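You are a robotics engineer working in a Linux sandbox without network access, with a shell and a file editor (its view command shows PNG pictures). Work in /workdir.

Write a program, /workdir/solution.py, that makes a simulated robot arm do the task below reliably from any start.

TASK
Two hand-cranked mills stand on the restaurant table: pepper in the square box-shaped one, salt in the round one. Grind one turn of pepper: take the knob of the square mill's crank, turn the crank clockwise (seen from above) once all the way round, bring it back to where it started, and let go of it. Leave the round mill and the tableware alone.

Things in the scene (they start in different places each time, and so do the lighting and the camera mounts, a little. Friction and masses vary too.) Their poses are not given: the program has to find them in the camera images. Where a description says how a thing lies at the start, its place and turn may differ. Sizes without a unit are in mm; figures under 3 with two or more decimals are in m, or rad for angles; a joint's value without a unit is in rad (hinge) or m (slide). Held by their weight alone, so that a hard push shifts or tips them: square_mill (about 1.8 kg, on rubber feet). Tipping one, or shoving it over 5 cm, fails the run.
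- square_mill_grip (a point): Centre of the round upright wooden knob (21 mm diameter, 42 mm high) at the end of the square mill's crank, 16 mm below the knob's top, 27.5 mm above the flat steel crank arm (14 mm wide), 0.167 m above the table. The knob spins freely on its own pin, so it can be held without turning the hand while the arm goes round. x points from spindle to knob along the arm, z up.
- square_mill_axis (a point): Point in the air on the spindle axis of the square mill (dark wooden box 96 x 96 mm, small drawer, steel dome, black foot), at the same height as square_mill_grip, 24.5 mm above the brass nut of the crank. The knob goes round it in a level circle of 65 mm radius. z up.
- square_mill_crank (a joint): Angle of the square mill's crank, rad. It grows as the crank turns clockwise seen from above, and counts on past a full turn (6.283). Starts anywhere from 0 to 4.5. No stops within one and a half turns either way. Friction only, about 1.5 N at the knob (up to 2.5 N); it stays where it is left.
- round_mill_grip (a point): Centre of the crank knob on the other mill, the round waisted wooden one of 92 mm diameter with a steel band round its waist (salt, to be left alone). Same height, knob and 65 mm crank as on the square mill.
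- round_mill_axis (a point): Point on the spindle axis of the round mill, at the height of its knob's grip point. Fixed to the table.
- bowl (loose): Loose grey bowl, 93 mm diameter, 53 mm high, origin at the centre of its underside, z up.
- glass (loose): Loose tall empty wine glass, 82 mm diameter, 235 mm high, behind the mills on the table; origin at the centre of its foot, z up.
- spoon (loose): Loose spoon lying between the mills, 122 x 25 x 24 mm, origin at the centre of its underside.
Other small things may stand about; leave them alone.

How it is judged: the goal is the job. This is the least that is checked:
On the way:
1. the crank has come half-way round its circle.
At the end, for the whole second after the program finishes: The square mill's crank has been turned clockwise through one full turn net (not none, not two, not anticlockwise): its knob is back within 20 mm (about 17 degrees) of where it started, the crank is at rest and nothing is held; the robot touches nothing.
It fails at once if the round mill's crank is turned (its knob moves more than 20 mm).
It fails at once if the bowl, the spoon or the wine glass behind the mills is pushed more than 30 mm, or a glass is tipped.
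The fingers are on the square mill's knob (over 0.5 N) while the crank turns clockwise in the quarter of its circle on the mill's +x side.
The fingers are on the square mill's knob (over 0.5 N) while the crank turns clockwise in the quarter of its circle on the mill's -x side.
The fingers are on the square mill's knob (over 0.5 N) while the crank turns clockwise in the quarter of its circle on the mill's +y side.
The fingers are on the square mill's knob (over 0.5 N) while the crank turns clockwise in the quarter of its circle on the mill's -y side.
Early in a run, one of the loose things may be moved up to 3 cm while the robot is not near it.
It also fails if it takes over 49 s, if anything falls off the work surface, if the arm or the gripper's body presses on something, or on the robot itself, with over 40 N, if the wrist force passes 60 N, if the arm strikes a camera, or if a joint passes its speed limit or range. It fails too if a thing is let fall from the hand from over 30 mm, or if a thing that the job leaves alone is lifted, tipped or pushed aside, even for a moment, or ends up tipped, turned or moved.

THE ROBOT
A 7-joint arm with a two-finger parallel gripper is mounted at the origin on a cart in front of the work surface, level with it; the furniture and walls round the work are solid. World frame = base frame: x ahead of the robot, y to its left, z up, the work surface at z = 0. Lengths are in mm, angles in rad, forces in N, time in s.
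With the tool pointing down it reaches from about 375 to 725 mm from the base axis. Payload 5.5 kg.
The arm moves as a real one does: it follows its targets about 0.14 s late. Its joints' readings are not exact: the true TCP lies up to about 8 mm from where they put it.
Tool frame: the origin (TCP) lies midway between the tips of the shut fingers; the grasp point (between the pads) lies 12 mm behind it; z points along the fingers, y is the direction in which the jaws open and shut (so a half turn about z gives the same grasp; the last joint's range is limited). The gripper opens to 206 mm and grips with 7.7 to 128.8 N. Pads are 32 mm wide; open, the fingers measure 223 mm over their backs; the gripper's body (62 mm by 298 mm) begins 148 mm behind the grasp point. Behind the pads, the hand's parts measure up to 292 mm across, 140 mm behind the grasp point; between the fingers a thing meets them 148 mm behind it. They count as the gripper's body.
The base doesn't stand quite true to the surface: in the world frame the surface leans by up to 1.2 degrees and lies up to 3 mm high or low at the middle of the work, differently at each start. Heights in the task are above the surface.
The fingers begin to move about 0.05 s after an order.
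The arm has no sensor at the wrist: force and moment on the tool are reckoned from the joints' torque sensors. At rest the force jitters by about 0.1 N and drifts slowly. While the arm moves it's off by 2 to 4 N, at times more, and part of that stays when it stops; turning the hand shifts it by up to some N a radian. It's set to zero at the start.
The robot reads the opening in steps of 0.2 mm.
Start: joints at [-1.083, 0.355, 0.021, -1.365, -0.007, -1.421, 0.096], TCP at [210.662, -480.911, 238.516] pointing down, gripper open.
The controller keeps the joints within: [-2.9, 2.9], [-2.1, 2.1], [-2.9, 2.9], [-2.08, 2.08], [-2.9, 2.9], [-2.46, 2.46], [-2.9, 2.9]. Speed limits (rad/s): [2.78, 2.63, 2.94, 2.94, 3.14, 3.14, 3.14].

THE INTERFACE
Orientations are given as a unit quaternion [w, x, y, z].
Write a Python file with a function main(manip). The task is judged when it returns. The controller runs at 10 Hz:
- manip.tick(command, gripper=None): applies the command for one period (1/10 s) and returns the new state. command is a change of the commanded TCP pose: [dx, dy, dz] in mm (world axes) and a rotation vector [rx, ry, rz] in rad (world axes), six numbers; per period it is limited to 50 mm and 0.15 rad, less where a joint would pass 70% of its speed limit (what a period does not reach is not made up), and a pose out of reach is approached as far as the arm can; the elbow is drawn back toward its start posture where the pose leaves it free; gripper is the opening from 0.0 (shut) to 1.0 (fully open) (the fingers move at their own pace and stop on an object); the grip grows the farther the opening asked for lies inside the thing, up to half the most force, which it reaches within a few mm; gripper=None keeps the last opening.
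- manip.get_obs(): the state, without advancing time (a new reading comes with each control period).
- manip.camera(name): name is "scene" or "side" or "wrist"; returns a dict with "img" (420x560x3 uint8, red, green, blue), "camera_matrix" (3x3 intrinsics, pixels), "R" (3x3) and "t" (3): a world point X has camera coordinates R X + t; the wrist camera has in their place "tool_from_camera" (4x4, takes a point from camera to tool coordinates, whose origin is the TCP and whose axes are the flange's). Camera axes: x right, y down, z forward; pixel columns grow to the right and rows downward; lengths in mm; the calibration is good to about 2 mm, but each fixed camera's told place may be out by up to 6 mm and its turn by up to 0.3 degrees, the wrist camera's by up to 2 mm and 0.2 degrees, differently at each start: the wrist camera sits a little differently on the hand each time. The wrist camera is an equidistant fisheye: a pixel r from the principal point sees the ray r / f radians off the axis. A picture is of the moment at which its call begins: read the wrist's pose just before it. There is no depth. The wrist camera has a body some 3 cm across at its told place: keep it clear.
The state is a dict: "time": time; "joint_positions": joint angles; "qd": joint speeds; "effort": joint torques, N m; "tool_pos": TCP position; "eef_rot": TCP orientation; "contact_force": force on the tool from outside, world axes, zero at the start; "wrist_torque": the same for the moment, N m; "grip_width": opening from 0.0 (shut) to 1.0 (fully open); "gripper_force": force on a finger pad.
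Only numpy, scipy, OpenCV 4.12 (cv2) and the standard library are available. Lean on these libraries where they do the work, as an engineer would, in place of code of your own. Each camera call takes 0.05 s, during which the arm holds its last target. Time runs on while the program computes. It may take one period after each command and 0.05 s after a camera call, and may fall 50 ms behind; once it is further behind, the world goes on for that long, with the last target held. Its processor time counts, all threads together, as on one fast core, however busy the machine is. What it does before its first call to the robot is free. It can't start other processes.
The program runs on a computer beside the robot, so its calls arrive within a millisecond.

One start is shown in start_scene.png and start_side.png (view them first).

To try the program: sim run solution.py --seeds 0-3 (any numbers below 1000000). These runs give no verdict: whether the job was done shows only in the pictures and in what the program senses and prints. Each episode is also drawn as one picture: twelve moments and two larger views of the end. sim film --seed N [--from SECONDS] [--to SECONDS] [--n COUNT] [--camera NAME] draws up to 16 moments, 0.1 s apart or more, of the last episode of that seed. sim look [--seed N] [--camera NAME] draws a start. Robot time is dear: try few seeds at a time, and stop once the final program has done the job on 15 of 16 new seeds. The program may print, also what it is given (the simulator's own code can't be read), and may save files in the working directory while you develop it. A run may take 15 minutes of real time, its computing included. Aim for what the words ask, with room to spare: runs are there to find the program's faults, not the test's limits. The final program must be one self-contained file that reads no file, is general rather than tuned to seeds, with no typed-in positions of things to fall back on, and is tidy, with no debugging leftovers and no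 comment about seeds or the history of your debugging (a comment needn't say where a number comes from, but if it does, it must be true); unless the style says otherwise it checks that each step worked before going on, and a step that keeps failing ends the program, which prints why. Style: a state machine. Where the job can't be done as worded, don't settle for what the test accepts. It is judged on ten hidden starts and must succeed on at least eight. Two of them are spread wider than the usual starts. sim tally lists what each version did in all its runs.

View /workdir/start_scene.png

View /workdir/start_side.png

```bash
cd /workdir; ls -la; sim --help; sim run --help; sim look --help; sim film --help; nproc; python3 -V
```

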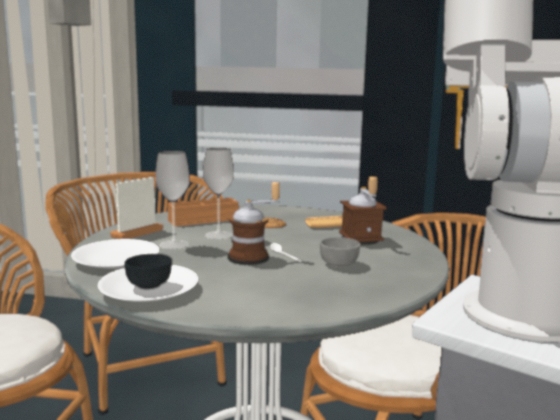

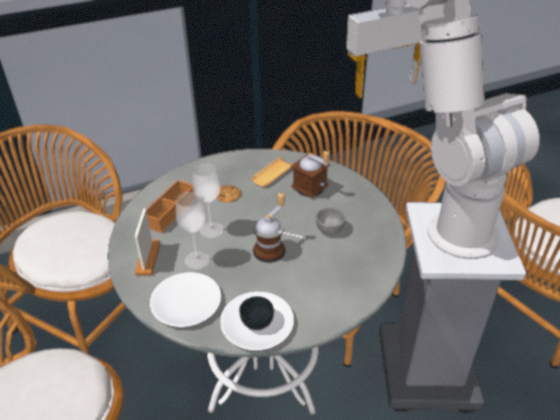

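```text
total 676
drwxr-xr-x  3 agent agent   4096 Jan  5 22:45 .
drwxr-xr-x 23 root  root    4096 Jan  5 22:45 ..
drwxr-xr-x  2 agent agent   4096 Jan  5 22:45 pics
-rw-r--r--  1 agent agent 305300 Jan  1  1970 start_scene.png
-rw-r--r--  1 agent agent 370525 Jan  1  1970 start_side.png
usage: sim [-h] {run,look,film,tally} ...

positional arguments:
  {run,look,film,tally}

options:
  -h, --help            show this help message and exit
usage: sim run [-h] [--seeds SEEDS] [--film] program

positional arguments:
  program

options:
  -h, --help     show this help message and exit
  --seeds SEEDS
  --film
usage: sim look [-h] [--seed SEED] [--camera CAMERA]

options:
  -h, --help       show this help message and exit
  --seed SEED
  --camera CAMERA
usage: sim film [-h] [--seed SEED] [--from START] [--to STOP] [--n N]
                [--camera CAMERA]

options:
  -h, --help       show this help message and exit
  --seed SEED
  --from START
  --to STOP
  --n N
  --camera CAMERA
4
Python 3.13.15
```

```bash
cd /workdir; for s in 1 2 3; do sim look --seed $s; done; sim look --seed 1 --camera wrist; ls pics; sim tally
```

```text
picture: /workdir/pics/look_1.png
picture: /workdir/pics/look_2.png
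picture: /workdir/pics/look_3.png
picture: /workdir/pics/look_4.png
look_1.png
look_2.png
look_3.png
look_4.png
no runs yet
```

View /workdir/pics/look_1.png

View /workdir/pics/look_2.png

View /workdir/pics/look_3.png

View /workdir/pics/look_4.png

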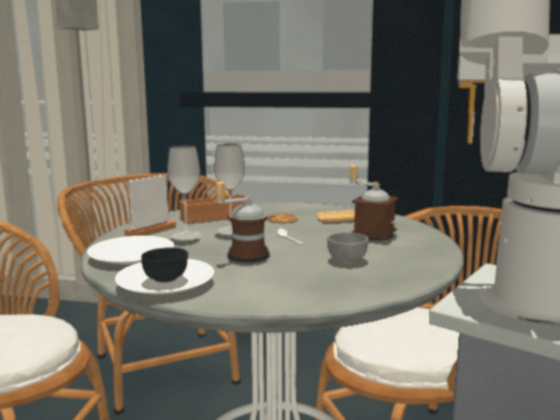

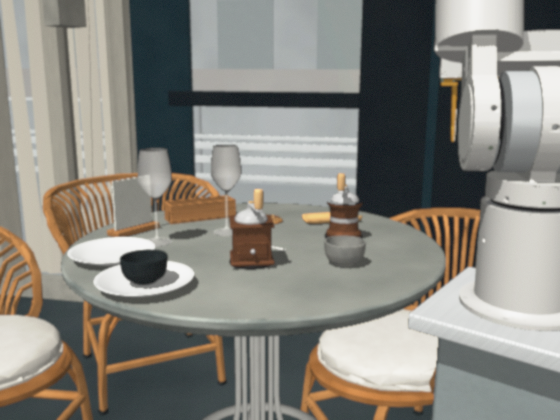

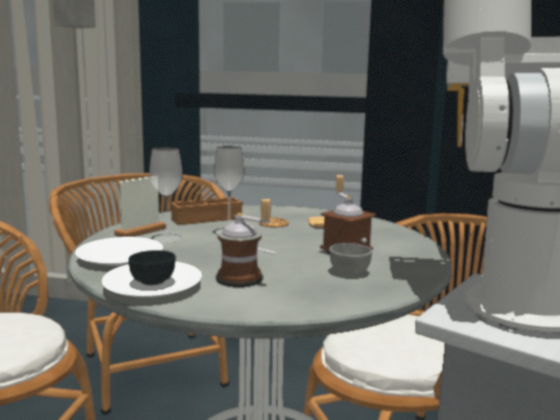

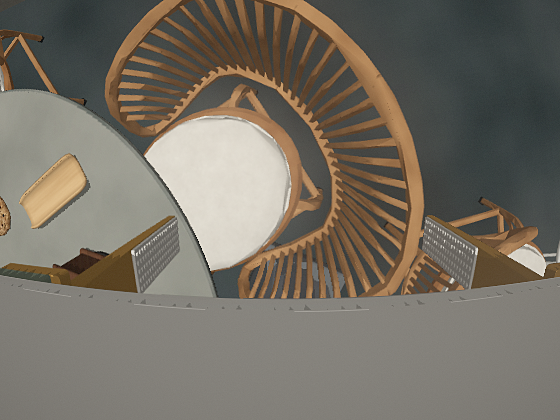

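```bash
cd /workdir; mkdir -p d; cat > probe0.py <<'E'
import numpy as np, pickle, time
def main(m):
    np.set_printoptions(precision=3,suppress=True)
    o=m.get_obs(); print(o)
    D={'obs':o}
    for n in ('scene','side','wrist'):
        c=m.camera(n); D[n]=c
        print(n,{k:np.array(v) for k,v in c.items() if k!='img'})
        if 'R' in c: print('pos',-np.array(c['R']).T@np.array(c['t']))
    pickle.dump(D,open('d/p0_%d.pkl'%time.time_ns(),'wb'))
E
sim run probe0.py --seeds 0; ls d pics
```

```text
seed 0: ran (1.45 s)
  peaks (forces smoothed over 0.04 s; joint_speed as a share of its limit): {'wrist_N': 0.04, 'joint_speed': 0.0}
  printed:
    {'time': 0.0, 'joint_positions': array([-1.083,  0.355,  0.021, -1.366, -0.007, -1.422,  0.096]), 'qd': array([-0.001, -0.   , -0.   ,  0.   ,  0.001,  0.001,  0.   ]), 'effort': array([ -0.511, -63.292,  -3.654,  28.967,  -2.234,   0.09 ,   0.044]), 'tool_pos': array([ 210.525, -480.524,  238.101]), 'eef_rot': array([-0.   ,  0.837, -0.547, -0.   ]), 'contact_force': array([0., 0., 0.]), 'wrist_torque': array([-0.003, -0.002, -0.004]), 'gripper_force': 0.0, 'grip_width': 0.9996595330739299}
    scene {'camera_matrix': array([[544.883,   0.   , 284.293],
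           [  0.   , 544.883, 201.922],
           [  0.   ,   0.   ,   1.   ]]), 'R': array([[-0.812, -0.582, -0.032],
           [-0.105,  0.199, -0.974],
           [ 0.574, -0.788, -0.223]]), 't': array([ 431.874,  171.645, 1008.934])}
    pos [-210.145 1012.418  405.923]
    side {'camera_matrix': array([[571.088,   0.   , 279.595],
           [  0.   , 571.088, 209.019],
           [  0.   ,   0.   ,   1.   ]]), 'R': array([[-0.999, -0.035, -0.01 ],
           [-0.014,  0.628, -0.778],
           [ 0.033, -0.777, -0.628]]), 't': array([ 550.531,  108.122, 1774.502])}
    pos [ 492.443 1331.055 1203.921]
    wrist {'camera_matrix': array([[331.844,   0.   , 286.227],
           [  0.   , 331.844, 205.357],
           [  0.   ,   0.   ,   1.   ]]), 'tool_from_camera': array([[  -0.002,   -0.978,   -0.208,   76.387],
           [   1.   ,   -0.001,   -0.001,  -15.907],
           [   0.001,   -0.208,    0.978, -256.434],
           [   0.   ,    0.   ,    0.   ,    1.   ]])}
1 run
d:
p0_1799215032935789390.pkl

pics:
look_1.png
look_2.png
look_3.png
look_4.png
```

```bash
cd /workdir; cat > t.py <<'E'
import pickle,glob,numpy as np
D=pickle.load(open(glob.glob('d/p0*')[0],'rb'))
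def bp(c,u,v,z):
    R,t,K=c['R'],c['t'],c['camera_matrix'];o=-R.T@t;d=R.T@np.linalg.solve(K,[u,v,1]);return (o+d*(z-o[2])/d[2]).round()
for n,p in dict(sq=(310,162,110),sqk=(326,157,167),rd=(268,226,110),rk=(281,199,167),g1=(211,230,0),g2=(197,260,0),bowl=(330,226,0),l=(110,245,0),r=(405,240,0),t=(260,150,0),b=(260,350,0)).items(): print(n,bp(D['side'],*p))
E
python3 t.py
```

```text
sq [ 456. -279.  110.]
sqk [ 406. -226.  167.]
rd [582.  57. 110.]
rk [545.   0. 167.]
g1 [773. -47.   0.]
g2 [798.  92.   0.]
bowl [390. -76.   0.]
l [1080.   32.    0.]
r [158. -14.   0.]
t [ 645. -519.    0.]
b [587. 419.   0.]
```

```bash
cd /workdir; cat > probe1.py <<'E'
import numpy as np, pickle, time
from scipy.spatial.transform import Rotation as Ro
def down(yaw): return Ro.from_euler('z',yaw)*Ro.from_euler('x',np.pi)
def main(m):
    np.set_printoptions(precision=3,suppress=True)
    o=m.get_obs()
    D={'w':[]}
    for n in ('scene','side'): D[n]=m.camera(n)
    S={'p':o['tool_pos'].copy(),'R':Ro.from_quat(np.roll(o['eef_rot'],-1))}
    def go(p,yaw,T,g=None):
        p0,R0=S['p'].copy(),S['R'];rv=(down(yaw)*R0.inv()).as_rotvec();n=int(T*10);s0=0
        for i in range(1,n+1):
            s=.5-.5*np.cos(np.pi*i/n)
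            m.tick(np.r_[(np.array(p)-p0)*(s-s0),rv*(s-s0)],g);s0=s
        S['p']=np.array(p,float);S['R']=down(yaw)
        for i in range(5):o=m.tick(np.zeros(6))
        print(o['time'],o['tool_pos'],o['joint_positions'],o['contact_force'],o['grip_width'])
        o=m.get_obs();D['w'].append((o,m.camera('wrist')))
    go([230,-470,340],-1.1,.8)
    go([440,-260,340],0,2)
    go([440,-100,340],0,1.2)
    go([440,60,340],0,1.2)
    go([480,60,260],0,1,.3)
    go([480,-100,260],0,1.2)
    go([440,-260,260],0,1.2)
    pickle.dump(D,open('d/p1_%d.pkl'%time.time_ns(),'wb'))
E
sim run probe1.py --seeds 0-3
cat > t.py <<'E'
import pickle,glob,numpy as np,cv2
for i,f in enumerate(sorted(glob.glob('d/p1*'))):
    D=pickle.load(open(f,'rb'));I=[c['img'][...,::-1] for o,c in D['w']]
    cv2.imwrite(f'd/m{i}.png',np.vstack([np.hstack(I[:3]),np.hstack(I[3:])]))
E
python3 t.py
```

View /workdir/d/m0.png

View /workdir/d/m2.png

```text
seed 0: ran (13.85 s)
  peaks (forces smoothed over 0.04 s; joint_speed as a share of its limit): {'wrist_N': 2.09, 'joint_speed': 0.17}
  printed:
    1.4 [ 229.541 -470.748  340.305] [-1.083  0.333  0.087 -1.113 -0.028 -1.695  0.097] [ 0.278  0.384 -0.575] 0.9996595330739299
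    3.95 [ 439.539 -261.784  340.631] [-0.627  0.265  0.263 -1.204 -0.071 -1.68  -0.38 ] [-7.131 -1.626 -0.591] 0.9996595330739299
    5.7 [ 438.92  -100.891  341.138] [-0.281  0.138  0.194 -1.365 -0.027 -1.639 -0.088] [-6.552 -2.859 -0.532] 0.9996595330739299
    7.45 [440.933  59.326 340.323] [ 0.074  0.124  0.197 -1.384 -0.024 -1.633  0.271] [-6.32  -1.957 -0.987] 0.9996595330739299
    9.0 [478.891  57.581 259.743] [ 0.144  0.238  0.099 -1.465 -0.028 -1.442  0.244] [-6.657 -2.497 -0.084] 0.3000486381322957
    10.75 [ 480.231 -100.173  260.29 ] [-0.097  0.281 -0.018 -1.411  0.005 -1.448 -0.115] [-5.953 -2.03  -0.054] 0.3000486381322957
    12.5 [ 441.933 -258.561  259.849] [-0.406  0.338 -0.052 -1.336  0.022 -1.468 -0.46 ] [-5.743 -1.487 -0.628] 0.3000486381322957
seed 1: ran (13.85 s)
  peaks (forces smoothed over 0.04 s; joint_speed as a share of its limit): {'wrist_N': 2.09, 'joint_speed': 0.17}
  printed:
    1.4 [ 229.568 -470.74   340.424] [-1.083  0.333  0.087 -1.113 -0.028 -1.695  0.097] [0.112 1.095 0.763] 0.9996595330739299
    3.95 [ 439.55  -261.782  340.631] [-0.627  0.265  0.263 -1.204 -0.071 -1.68  -0.38 ] [ 2.056  6.125 -0.925] 0.9996595330739299
    5.7 [ 438.93  -100.886  341.134] [-0.281  0.138  0.194 -1.365 -0.027 -1.639 -0.088] [1.506 5.044 1.044] 0.9996595330739299
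    7.45 [440.947  59.332 340.323] [ 0.074  0.124  0.197 -1.384 -0.024 -1.633  0.271] [1.763 4.149 0.31 ] 0.9996595330739299
    9.0 [478.9    57.586 259.741] [ 0.144  0.238  0.099 -1.465 -0.028 -1.442  0.244] [0.856 4.598 0.439] 0.3000486381322957
    10.75 [ 480.242 -100.165  260.29 ] [-0.097  0.281 -0.018 -1.411  0.005 -1.448 -0.115] [2.713 4.49  0.135] 0.3000486381322957
    12.5 [ 441.944 -258.558  259.85 ] [-0.406  0.338 -0.052 -1.336  0.022 -1.468 -0.46 ] [1.899 4.144 0.645] 0.3000486381322957
seed 2: ran (13.85 s)
  peaks (forces smoothed over 0.04 s; joint_speed as a share of its limit): {'wrist_N': 2.06, 'joint_speed': 0.17}
  printed:
    1.4 [ 229.532 -470.753  340.421] [-1.083  0.333  0.087 -1.113 -0.028 -1.695  0.097] [ 0.082 -0.804  0.79 ] 0.9996595330739299
    3.95 [ 439.533 -261.784  340.633] [-0.627  0.265  0.263 -1.204 -0.071 -1.68  -0.38 ] [0.36  0.757 1.313] 0.9996595330739299
    5.7 [ 438.914 -100.891  341.138] [-0.281  0.138  0.194 -1.365 -0.027 -1.639 -0.088] [-0.487  1.031  0.921] 0.9996595330739299
    7.45 [440.928  59.327 340.325] [ 0.074  0.124  0.197 -1.384 -0.024 -1.633  0.271] [-0.981  1.49   0.144] 0.9996595330739299
    9.0 [478.888  57.572 259.744] [ 0.144  0.238  0.099 -1.465 -0.028 -1.442  0.244] [ 0.621  0.202 -0.67 ] 0.3000486381322957
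    10.75 [ 480.225 -100.171  260.291] [-0.097  0.281 -0.018 -1.411  0.005 -1.448 -0.115] [ 0.337  0.675 -1.036] 0.3000486381322957
    12.5 [ 441.926 -258.56   259.849] [-0.406  0.338 -0.052 -1.336  0.022 -1.468 -0.46 ] [ 0.976  0.843 -0.276] 0.3000486381322957
seed 3: ran (13.85 s)
  peaks (forces smoothed over 0.04 s; joint_speed as a share of its limit): {'wrist_N': 2.07, 'joint_speed': 0.17}
  printed:
    1.4 [ 229.517 -470.758  340.431] [-1.083  0.333  0.087 -1.113 -0.028 -1.695  0.097] [ 0.253 -0.963 -2.284] 0.9996595330739299
    3.95 [ 439.527 -261.785  340.633] [-0.627  0.265  0.263 -1.204 -0.071 -1.68  -0.38 ] [-1.752  0.068 -1.418] 0.9996595330739299
    5.7 [ 438.909 -100.891  341.146] [-0.281  0.138  0.194 -1.365 -0.027 -1.639 -0.088] [-0.478  0.232 -1.596] 0.9996595330739299
    7.45 [440.919  59.327 340.327] [ 0.074  0.124  0.197 -1.384 -0.024 -1.633  0.271] [-2.06  -1.02  -1.164] 0.9996595330739299
    9.0 [478.876  57.589 259.743] [ 0.144  0.238  0.099 -1.465 -0.028 -1.442  0.244] [-1.35   0.035 -2.092] 0.3000486381322957
    10.75 [ 480.218 -100.171  260.292] [-0.097  0.281 -0.018 -1.411  0.005 -1.448 -0.115] [-1.774 -0.57  -1.695] 0.3000486381322957
    12.5 [ 441.917 -258.562  259.851] [-0.406  0.338 -0.052 -1.336  0.022 -1.468 -0.46 ] [-1.258  0.025 -1.587] 0.3000486381322957
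seed 0 drawn, picture: /workdir/pics/film_5_0.png
seed 1 drawn, picture: /workdir/pics/film_5_1.png
seed 2 drawn, picture: /workdir/pics/film_5_2.png
seed 3 drawn, picture: /workdir/pics/film_5_3.png
4 run
Traceback (most recent call last):
  File "/workdir/t.py", line 4, in <module>
    cv2.imwrite(f'd/m{i}.png',np.vstack([np.hstack(I[:3]),np.hstack(I[3:])]))
                              ~~~~~~~~~^^^^^^^^^^^^^^^^^^^^^^^^^^^^^^^^^^^^^
ValueError: all the input array dimensions except for the concatenation axis must match exactly, but along dimension 1, the array at index 0 has size 1680 and the array at index 1 has size 2240
```

```text
The path /workdir/d/m0.png does not exist. Please provide a valid path.
```

```text
The path /workdir/d/m2.png does not exist. Please provide a valid path.
```

```bash
cd /workdir; sed -i "s/D\['w'\]\]/D['w'][1:]]/" t.py; python3 t.py
```

View /workdir/d/m0.png

View /workdir/d/m2.png

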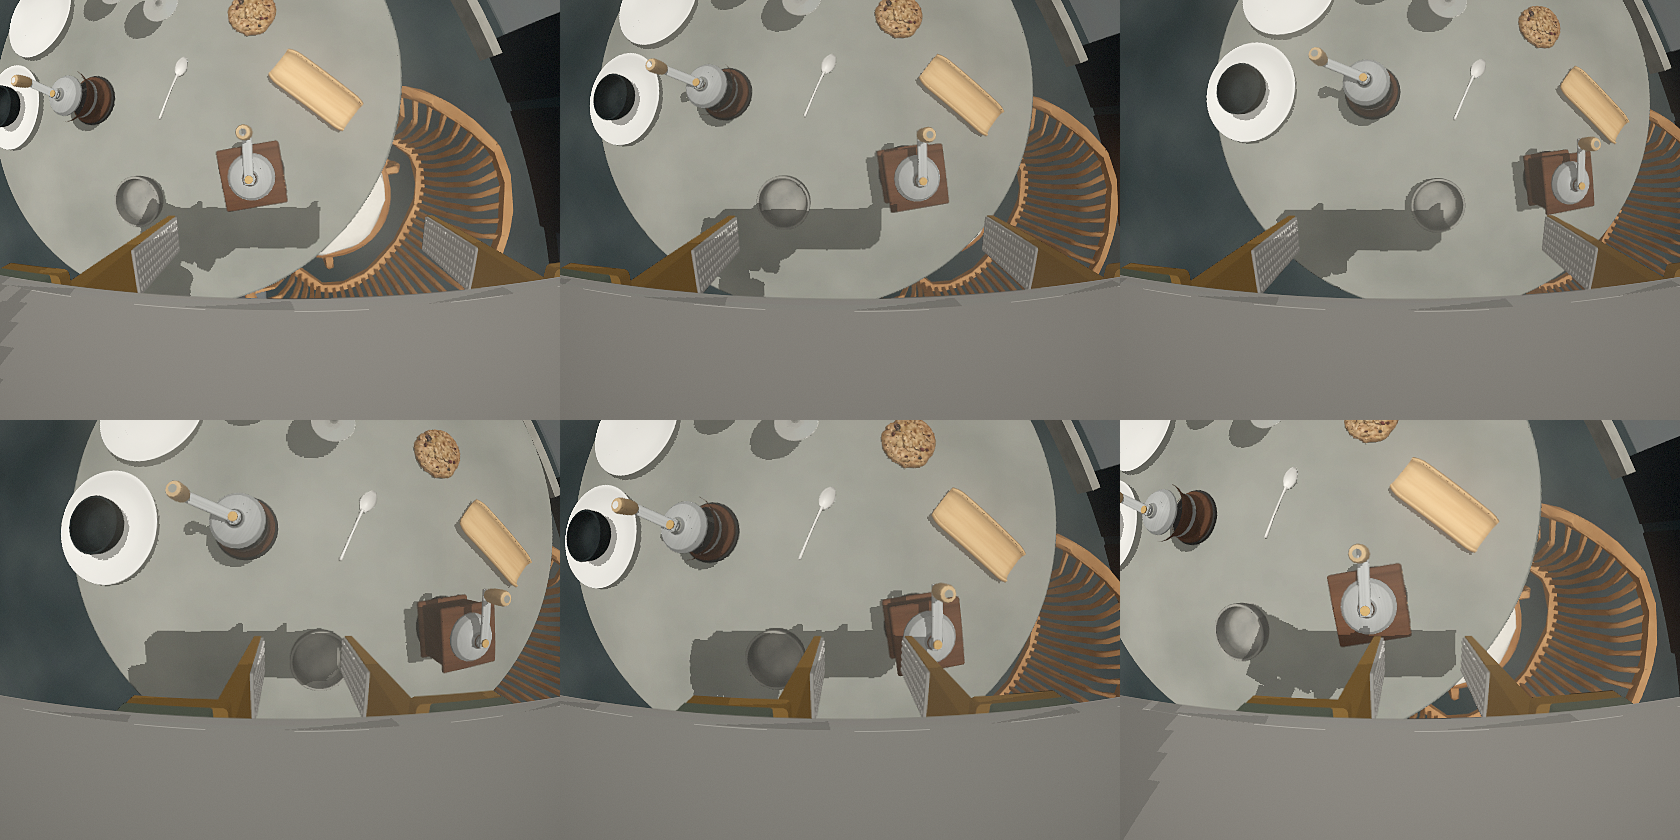

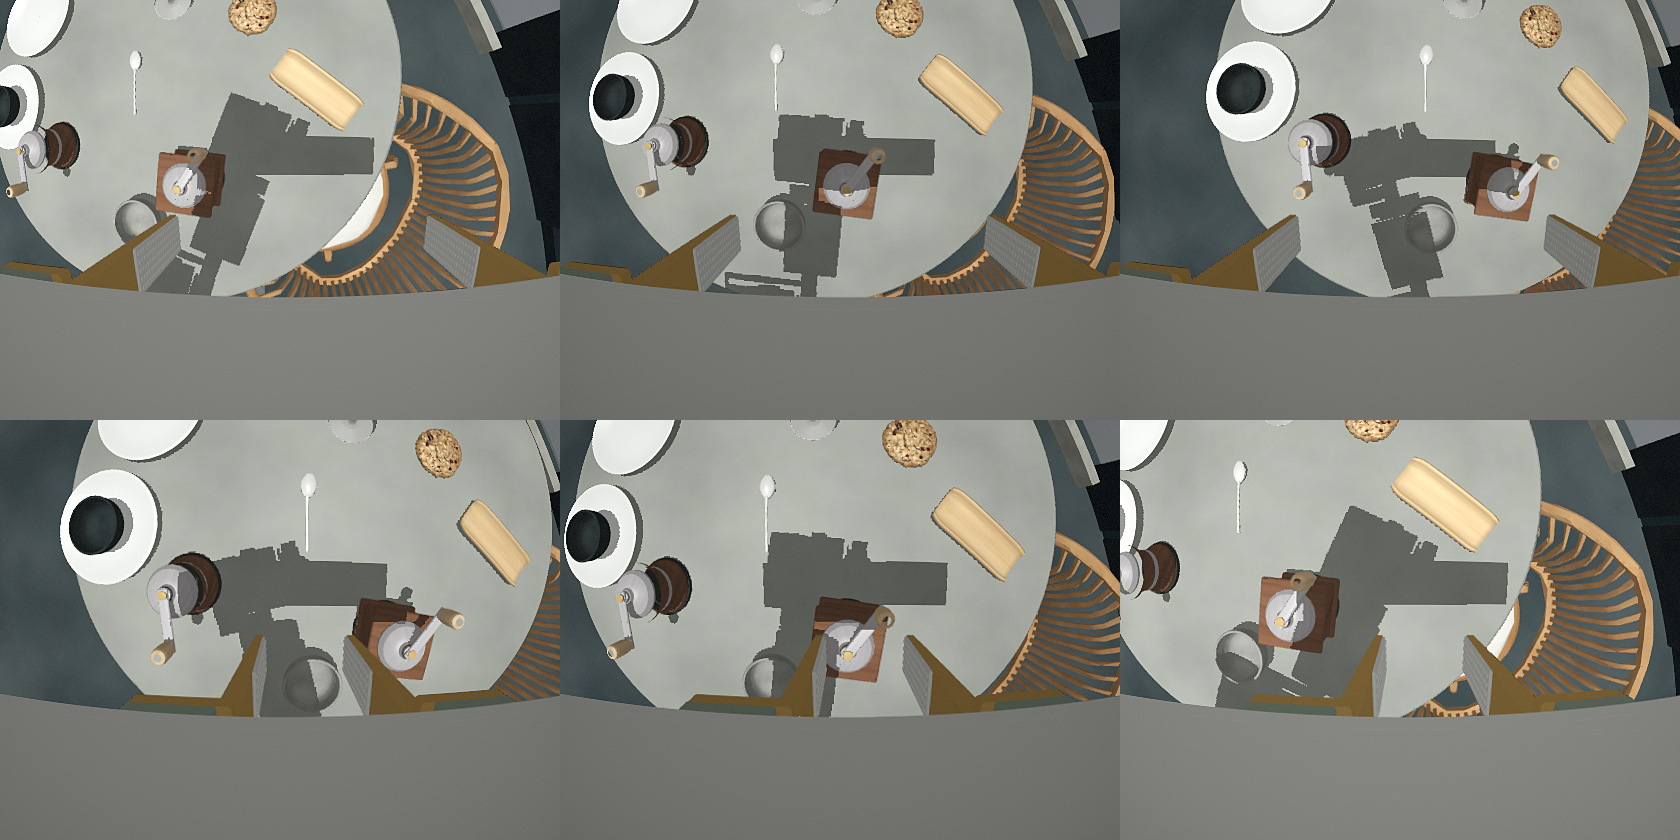

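```bash
cd /workdir; cat > lib.py <<'E'
import pickle,glob,numpy as np,cv2
from scipy.spatial.transform import Rotation as Ro
class V:
    def __init__(s,o,c):
        s.img=c['img'];s.K=c['camera_matrix'];T=c['tool_from_camera'];R=Ro.from_quat(np.roll(o['eef_rot'],-1)).as_matrix()
        s.R=R@T[:3,:3];s.o=o['tool_pos']+R@T[:3,3]
    def proj(s,X):
        P=(X-s.o)@s.R;r=np.hypot(P[...,0],P[...,1]);k=s.K[0,0]*np.arctan2(r,P[...,2])/np.maximum(r,1e-9)
        return P[...,:2]*k[...,None]+s.K[:2,2]
    def top(s,c,z,h,res):
        a=np.arange(h,-h,-res);X=np.stack(np.broadcast_arrays(c[0]+a[:,None],c[1]+a[None],z),-1)
        return cv2.remap(s.img,s.proj(X).astype('f4'),None,cv2.INTER_LINEAR)
E
cat > t.py <<'E'
from lib import *
rows=[];r2=[]
for i,f in enumerate(sorted(glob.glob('d/p1*'))):
    D=pickle.load(open(f,'rb'));Vs=[V(*w) for w in D['w'][1:4]]
    rows.append(np.hstack([v.top((520,-80),142.,330,1.)[100:540] for v in Vs]))
A=np.vstack(rows)
cv2.imwrite('d/a.png',A[...,::-1])
F=sorted(glob.glob('d/p1*'))
C=[]
for i,j,u,v in [(0,6,245,175),(2,6,175,190),(2,2,290,180),(0,4,225,100),(2,4,410,210),(2,5,290,215)]:
    im=pickle.load(open(F[i],'rb'))['w'][j][1]['img'][v-64:v+64,u-64:u+64];C.append(cv2.resize(im,None,fx=4,fy=4,interpolation=0))
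cv2.imwrite('d/b.png',np.vstack([np.hstack(C[:3]),np.hstack(C[3:])])[...,::-1])
E
python3 t.py
```

View /workdir/d/a.png

View /workdir/d/b.png

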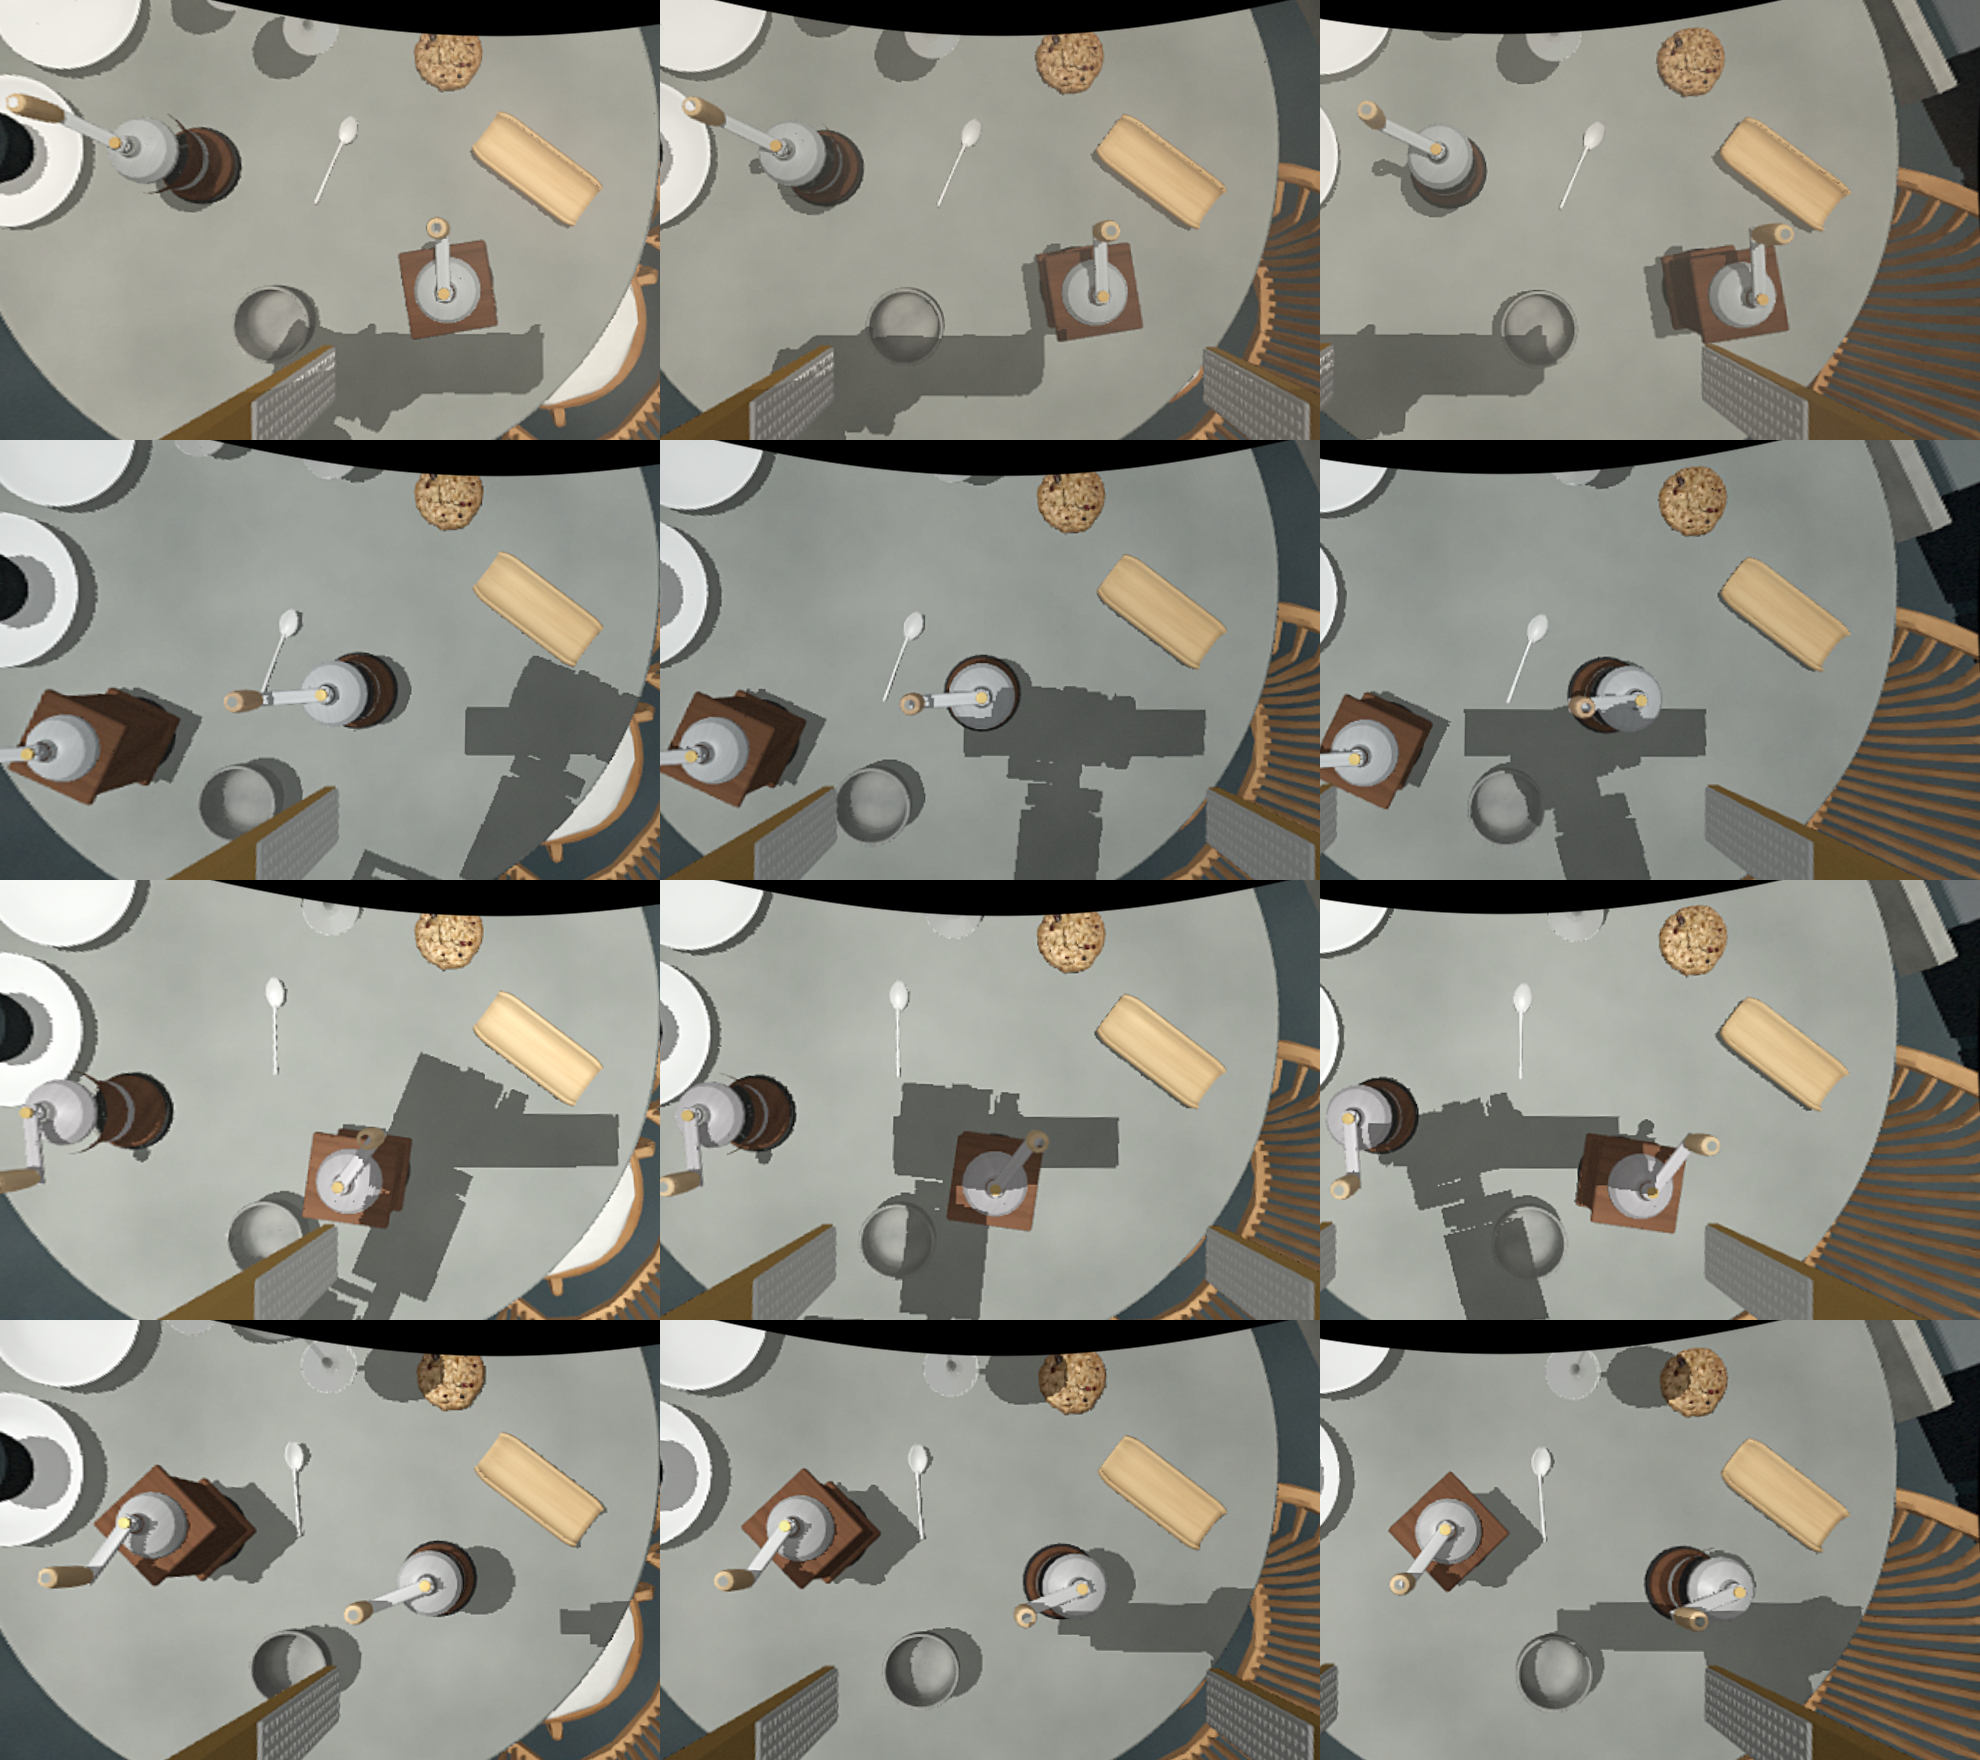

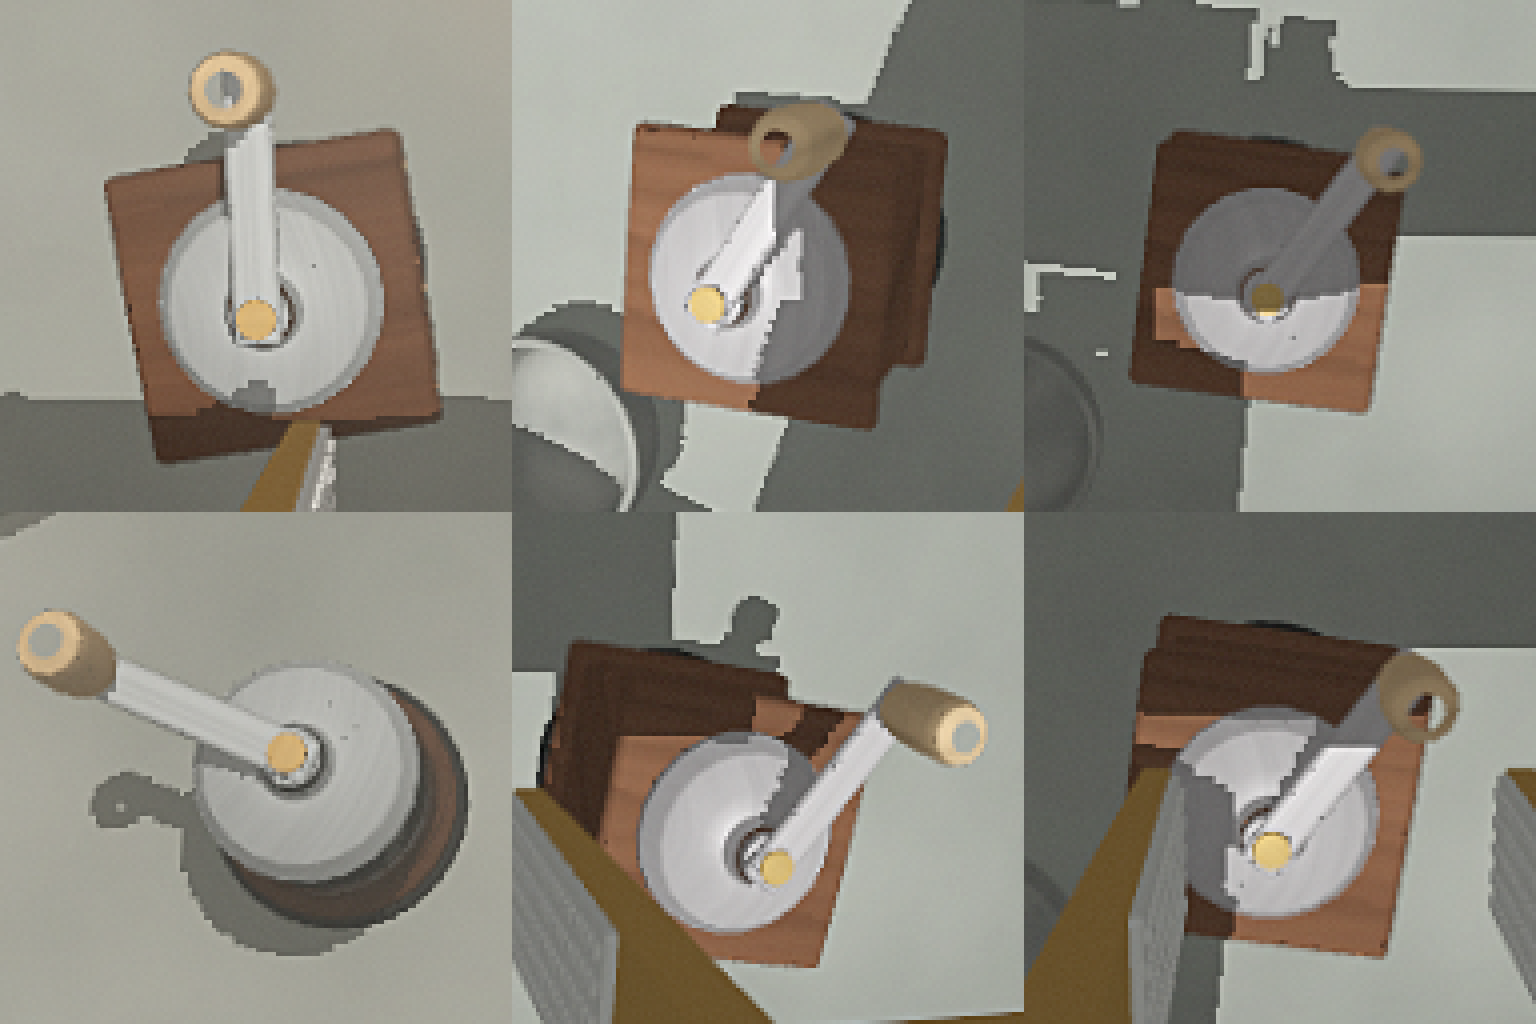

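```bash
cd /workdir; cat > t.py <<'E'
from lib import *
b=cv2.imread('d/b.png');h=cv2.cvtColor(b.astype('f4')/255,cv2.COLOR_BGR2HSV)
for n,P in dict(nut=[(256,320),(706,305),(1267,296),(287,755),(1272,850)],knob=[(203,90),(260,95),(815,135),(1368,160),(90,675),(920,715),(1410,675)],wood=[(350,170),(180,440),(660,160),(880,250),(1250,660),(445,790),(590,700)],table=[(50,50),(950,450),(1200,50),(1450,400)],steel=[(330,300),(820,300),(1220,250)],finger=[(280,480),(650,930),(1100,930)]).items(): print(n,[tuple(h[v-4:v+4,u-4:u+4].mean((0,1)).astype(float).round(2).tolist()) for u,v in P])
F=sorted(glob.glob('d/p1*'))
D=pickle.load(open(F[3],'rb'));Vs=[V(*w) for w in D['w'][1:4]]
A=np.hstack([np.mean([v.top((540,125),float(z),80,.5) for v in Vs],0) for z in (70,80,90,100)]).astype('u1')
B=[]
for f in F:
    o,c=pickle.load(open(f,'rb'))['w'][4];v=V(o,c);v.R=c['tool_from_camera'][:3,:3];v.o=c['tool_from_camera'][:3,3];print(v.o,v.K[0],v.K[1,2])
    B.append(v.top((0,0),0.,80,.5))
cv2.imwrite('d/a.png',np.vstack([A,np.hstack(B)])[...,::-1])
E
python3 t.py
```

View /workdir/d/a.png

```text
nut [(37.83, 0.44, 0.85), (43.28, 0.4, 0.92), (40.58, 0.49, 0.47), (37.52, 0.43, 0.82), (43.21, 0.42, 0.89)]
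knob [(41.52, 0.25, 0.79), (35.53, 0.33, 0.69), (34.97, 0.33, 0.53), (35.17, 0.35, 0.52), (34.65, 0.28, 0.47), (36.33, 0.34, 0.49), (34.66, 0.35, 0.46)]
wood [(22.58, 0.36, 0.45), (23.67, 0.42, 0.26), (23.05, 0.46, 0.58), (22.71, 0.46, 0.32), (23.02, 0.48, 0.25), (24.69, 0.31, 0.41), (22.24, 0.47, 0.23)]
table [(61.9, 0.07, 0.67), (83.96, 0.05, 0.4), (73.75, 0.05, 0.37), (87.48, 0.06, 0.71)]
steel [(62.12, 0.02, 0.75), (86.25, 0.02, 0.48), (98.12, 0.03, 0.42)]
finger [(36.14, 0.55, 0.49), (37.48, 0.57, 0.41), (38.05, 0.59, 0.4)]
[  76.38719891  -15.9075057  -256.43632817] [331.84403897   0.         286.2273097 ] 205.35670878921613
[  76.3872198   -15.90665233 -256.43372506] [331.84403897   0.         286.2273097 ] 205.35670878921613
[  76.38607804  -15.90634164 -256.43512451] [331.84403897   0.         286.2273097 ] 205.35670878921613
[  76.38323204  -15.90610972 -256.44028662] [331.84403897   0.         286.2273097 ] 205.35670878921613
```

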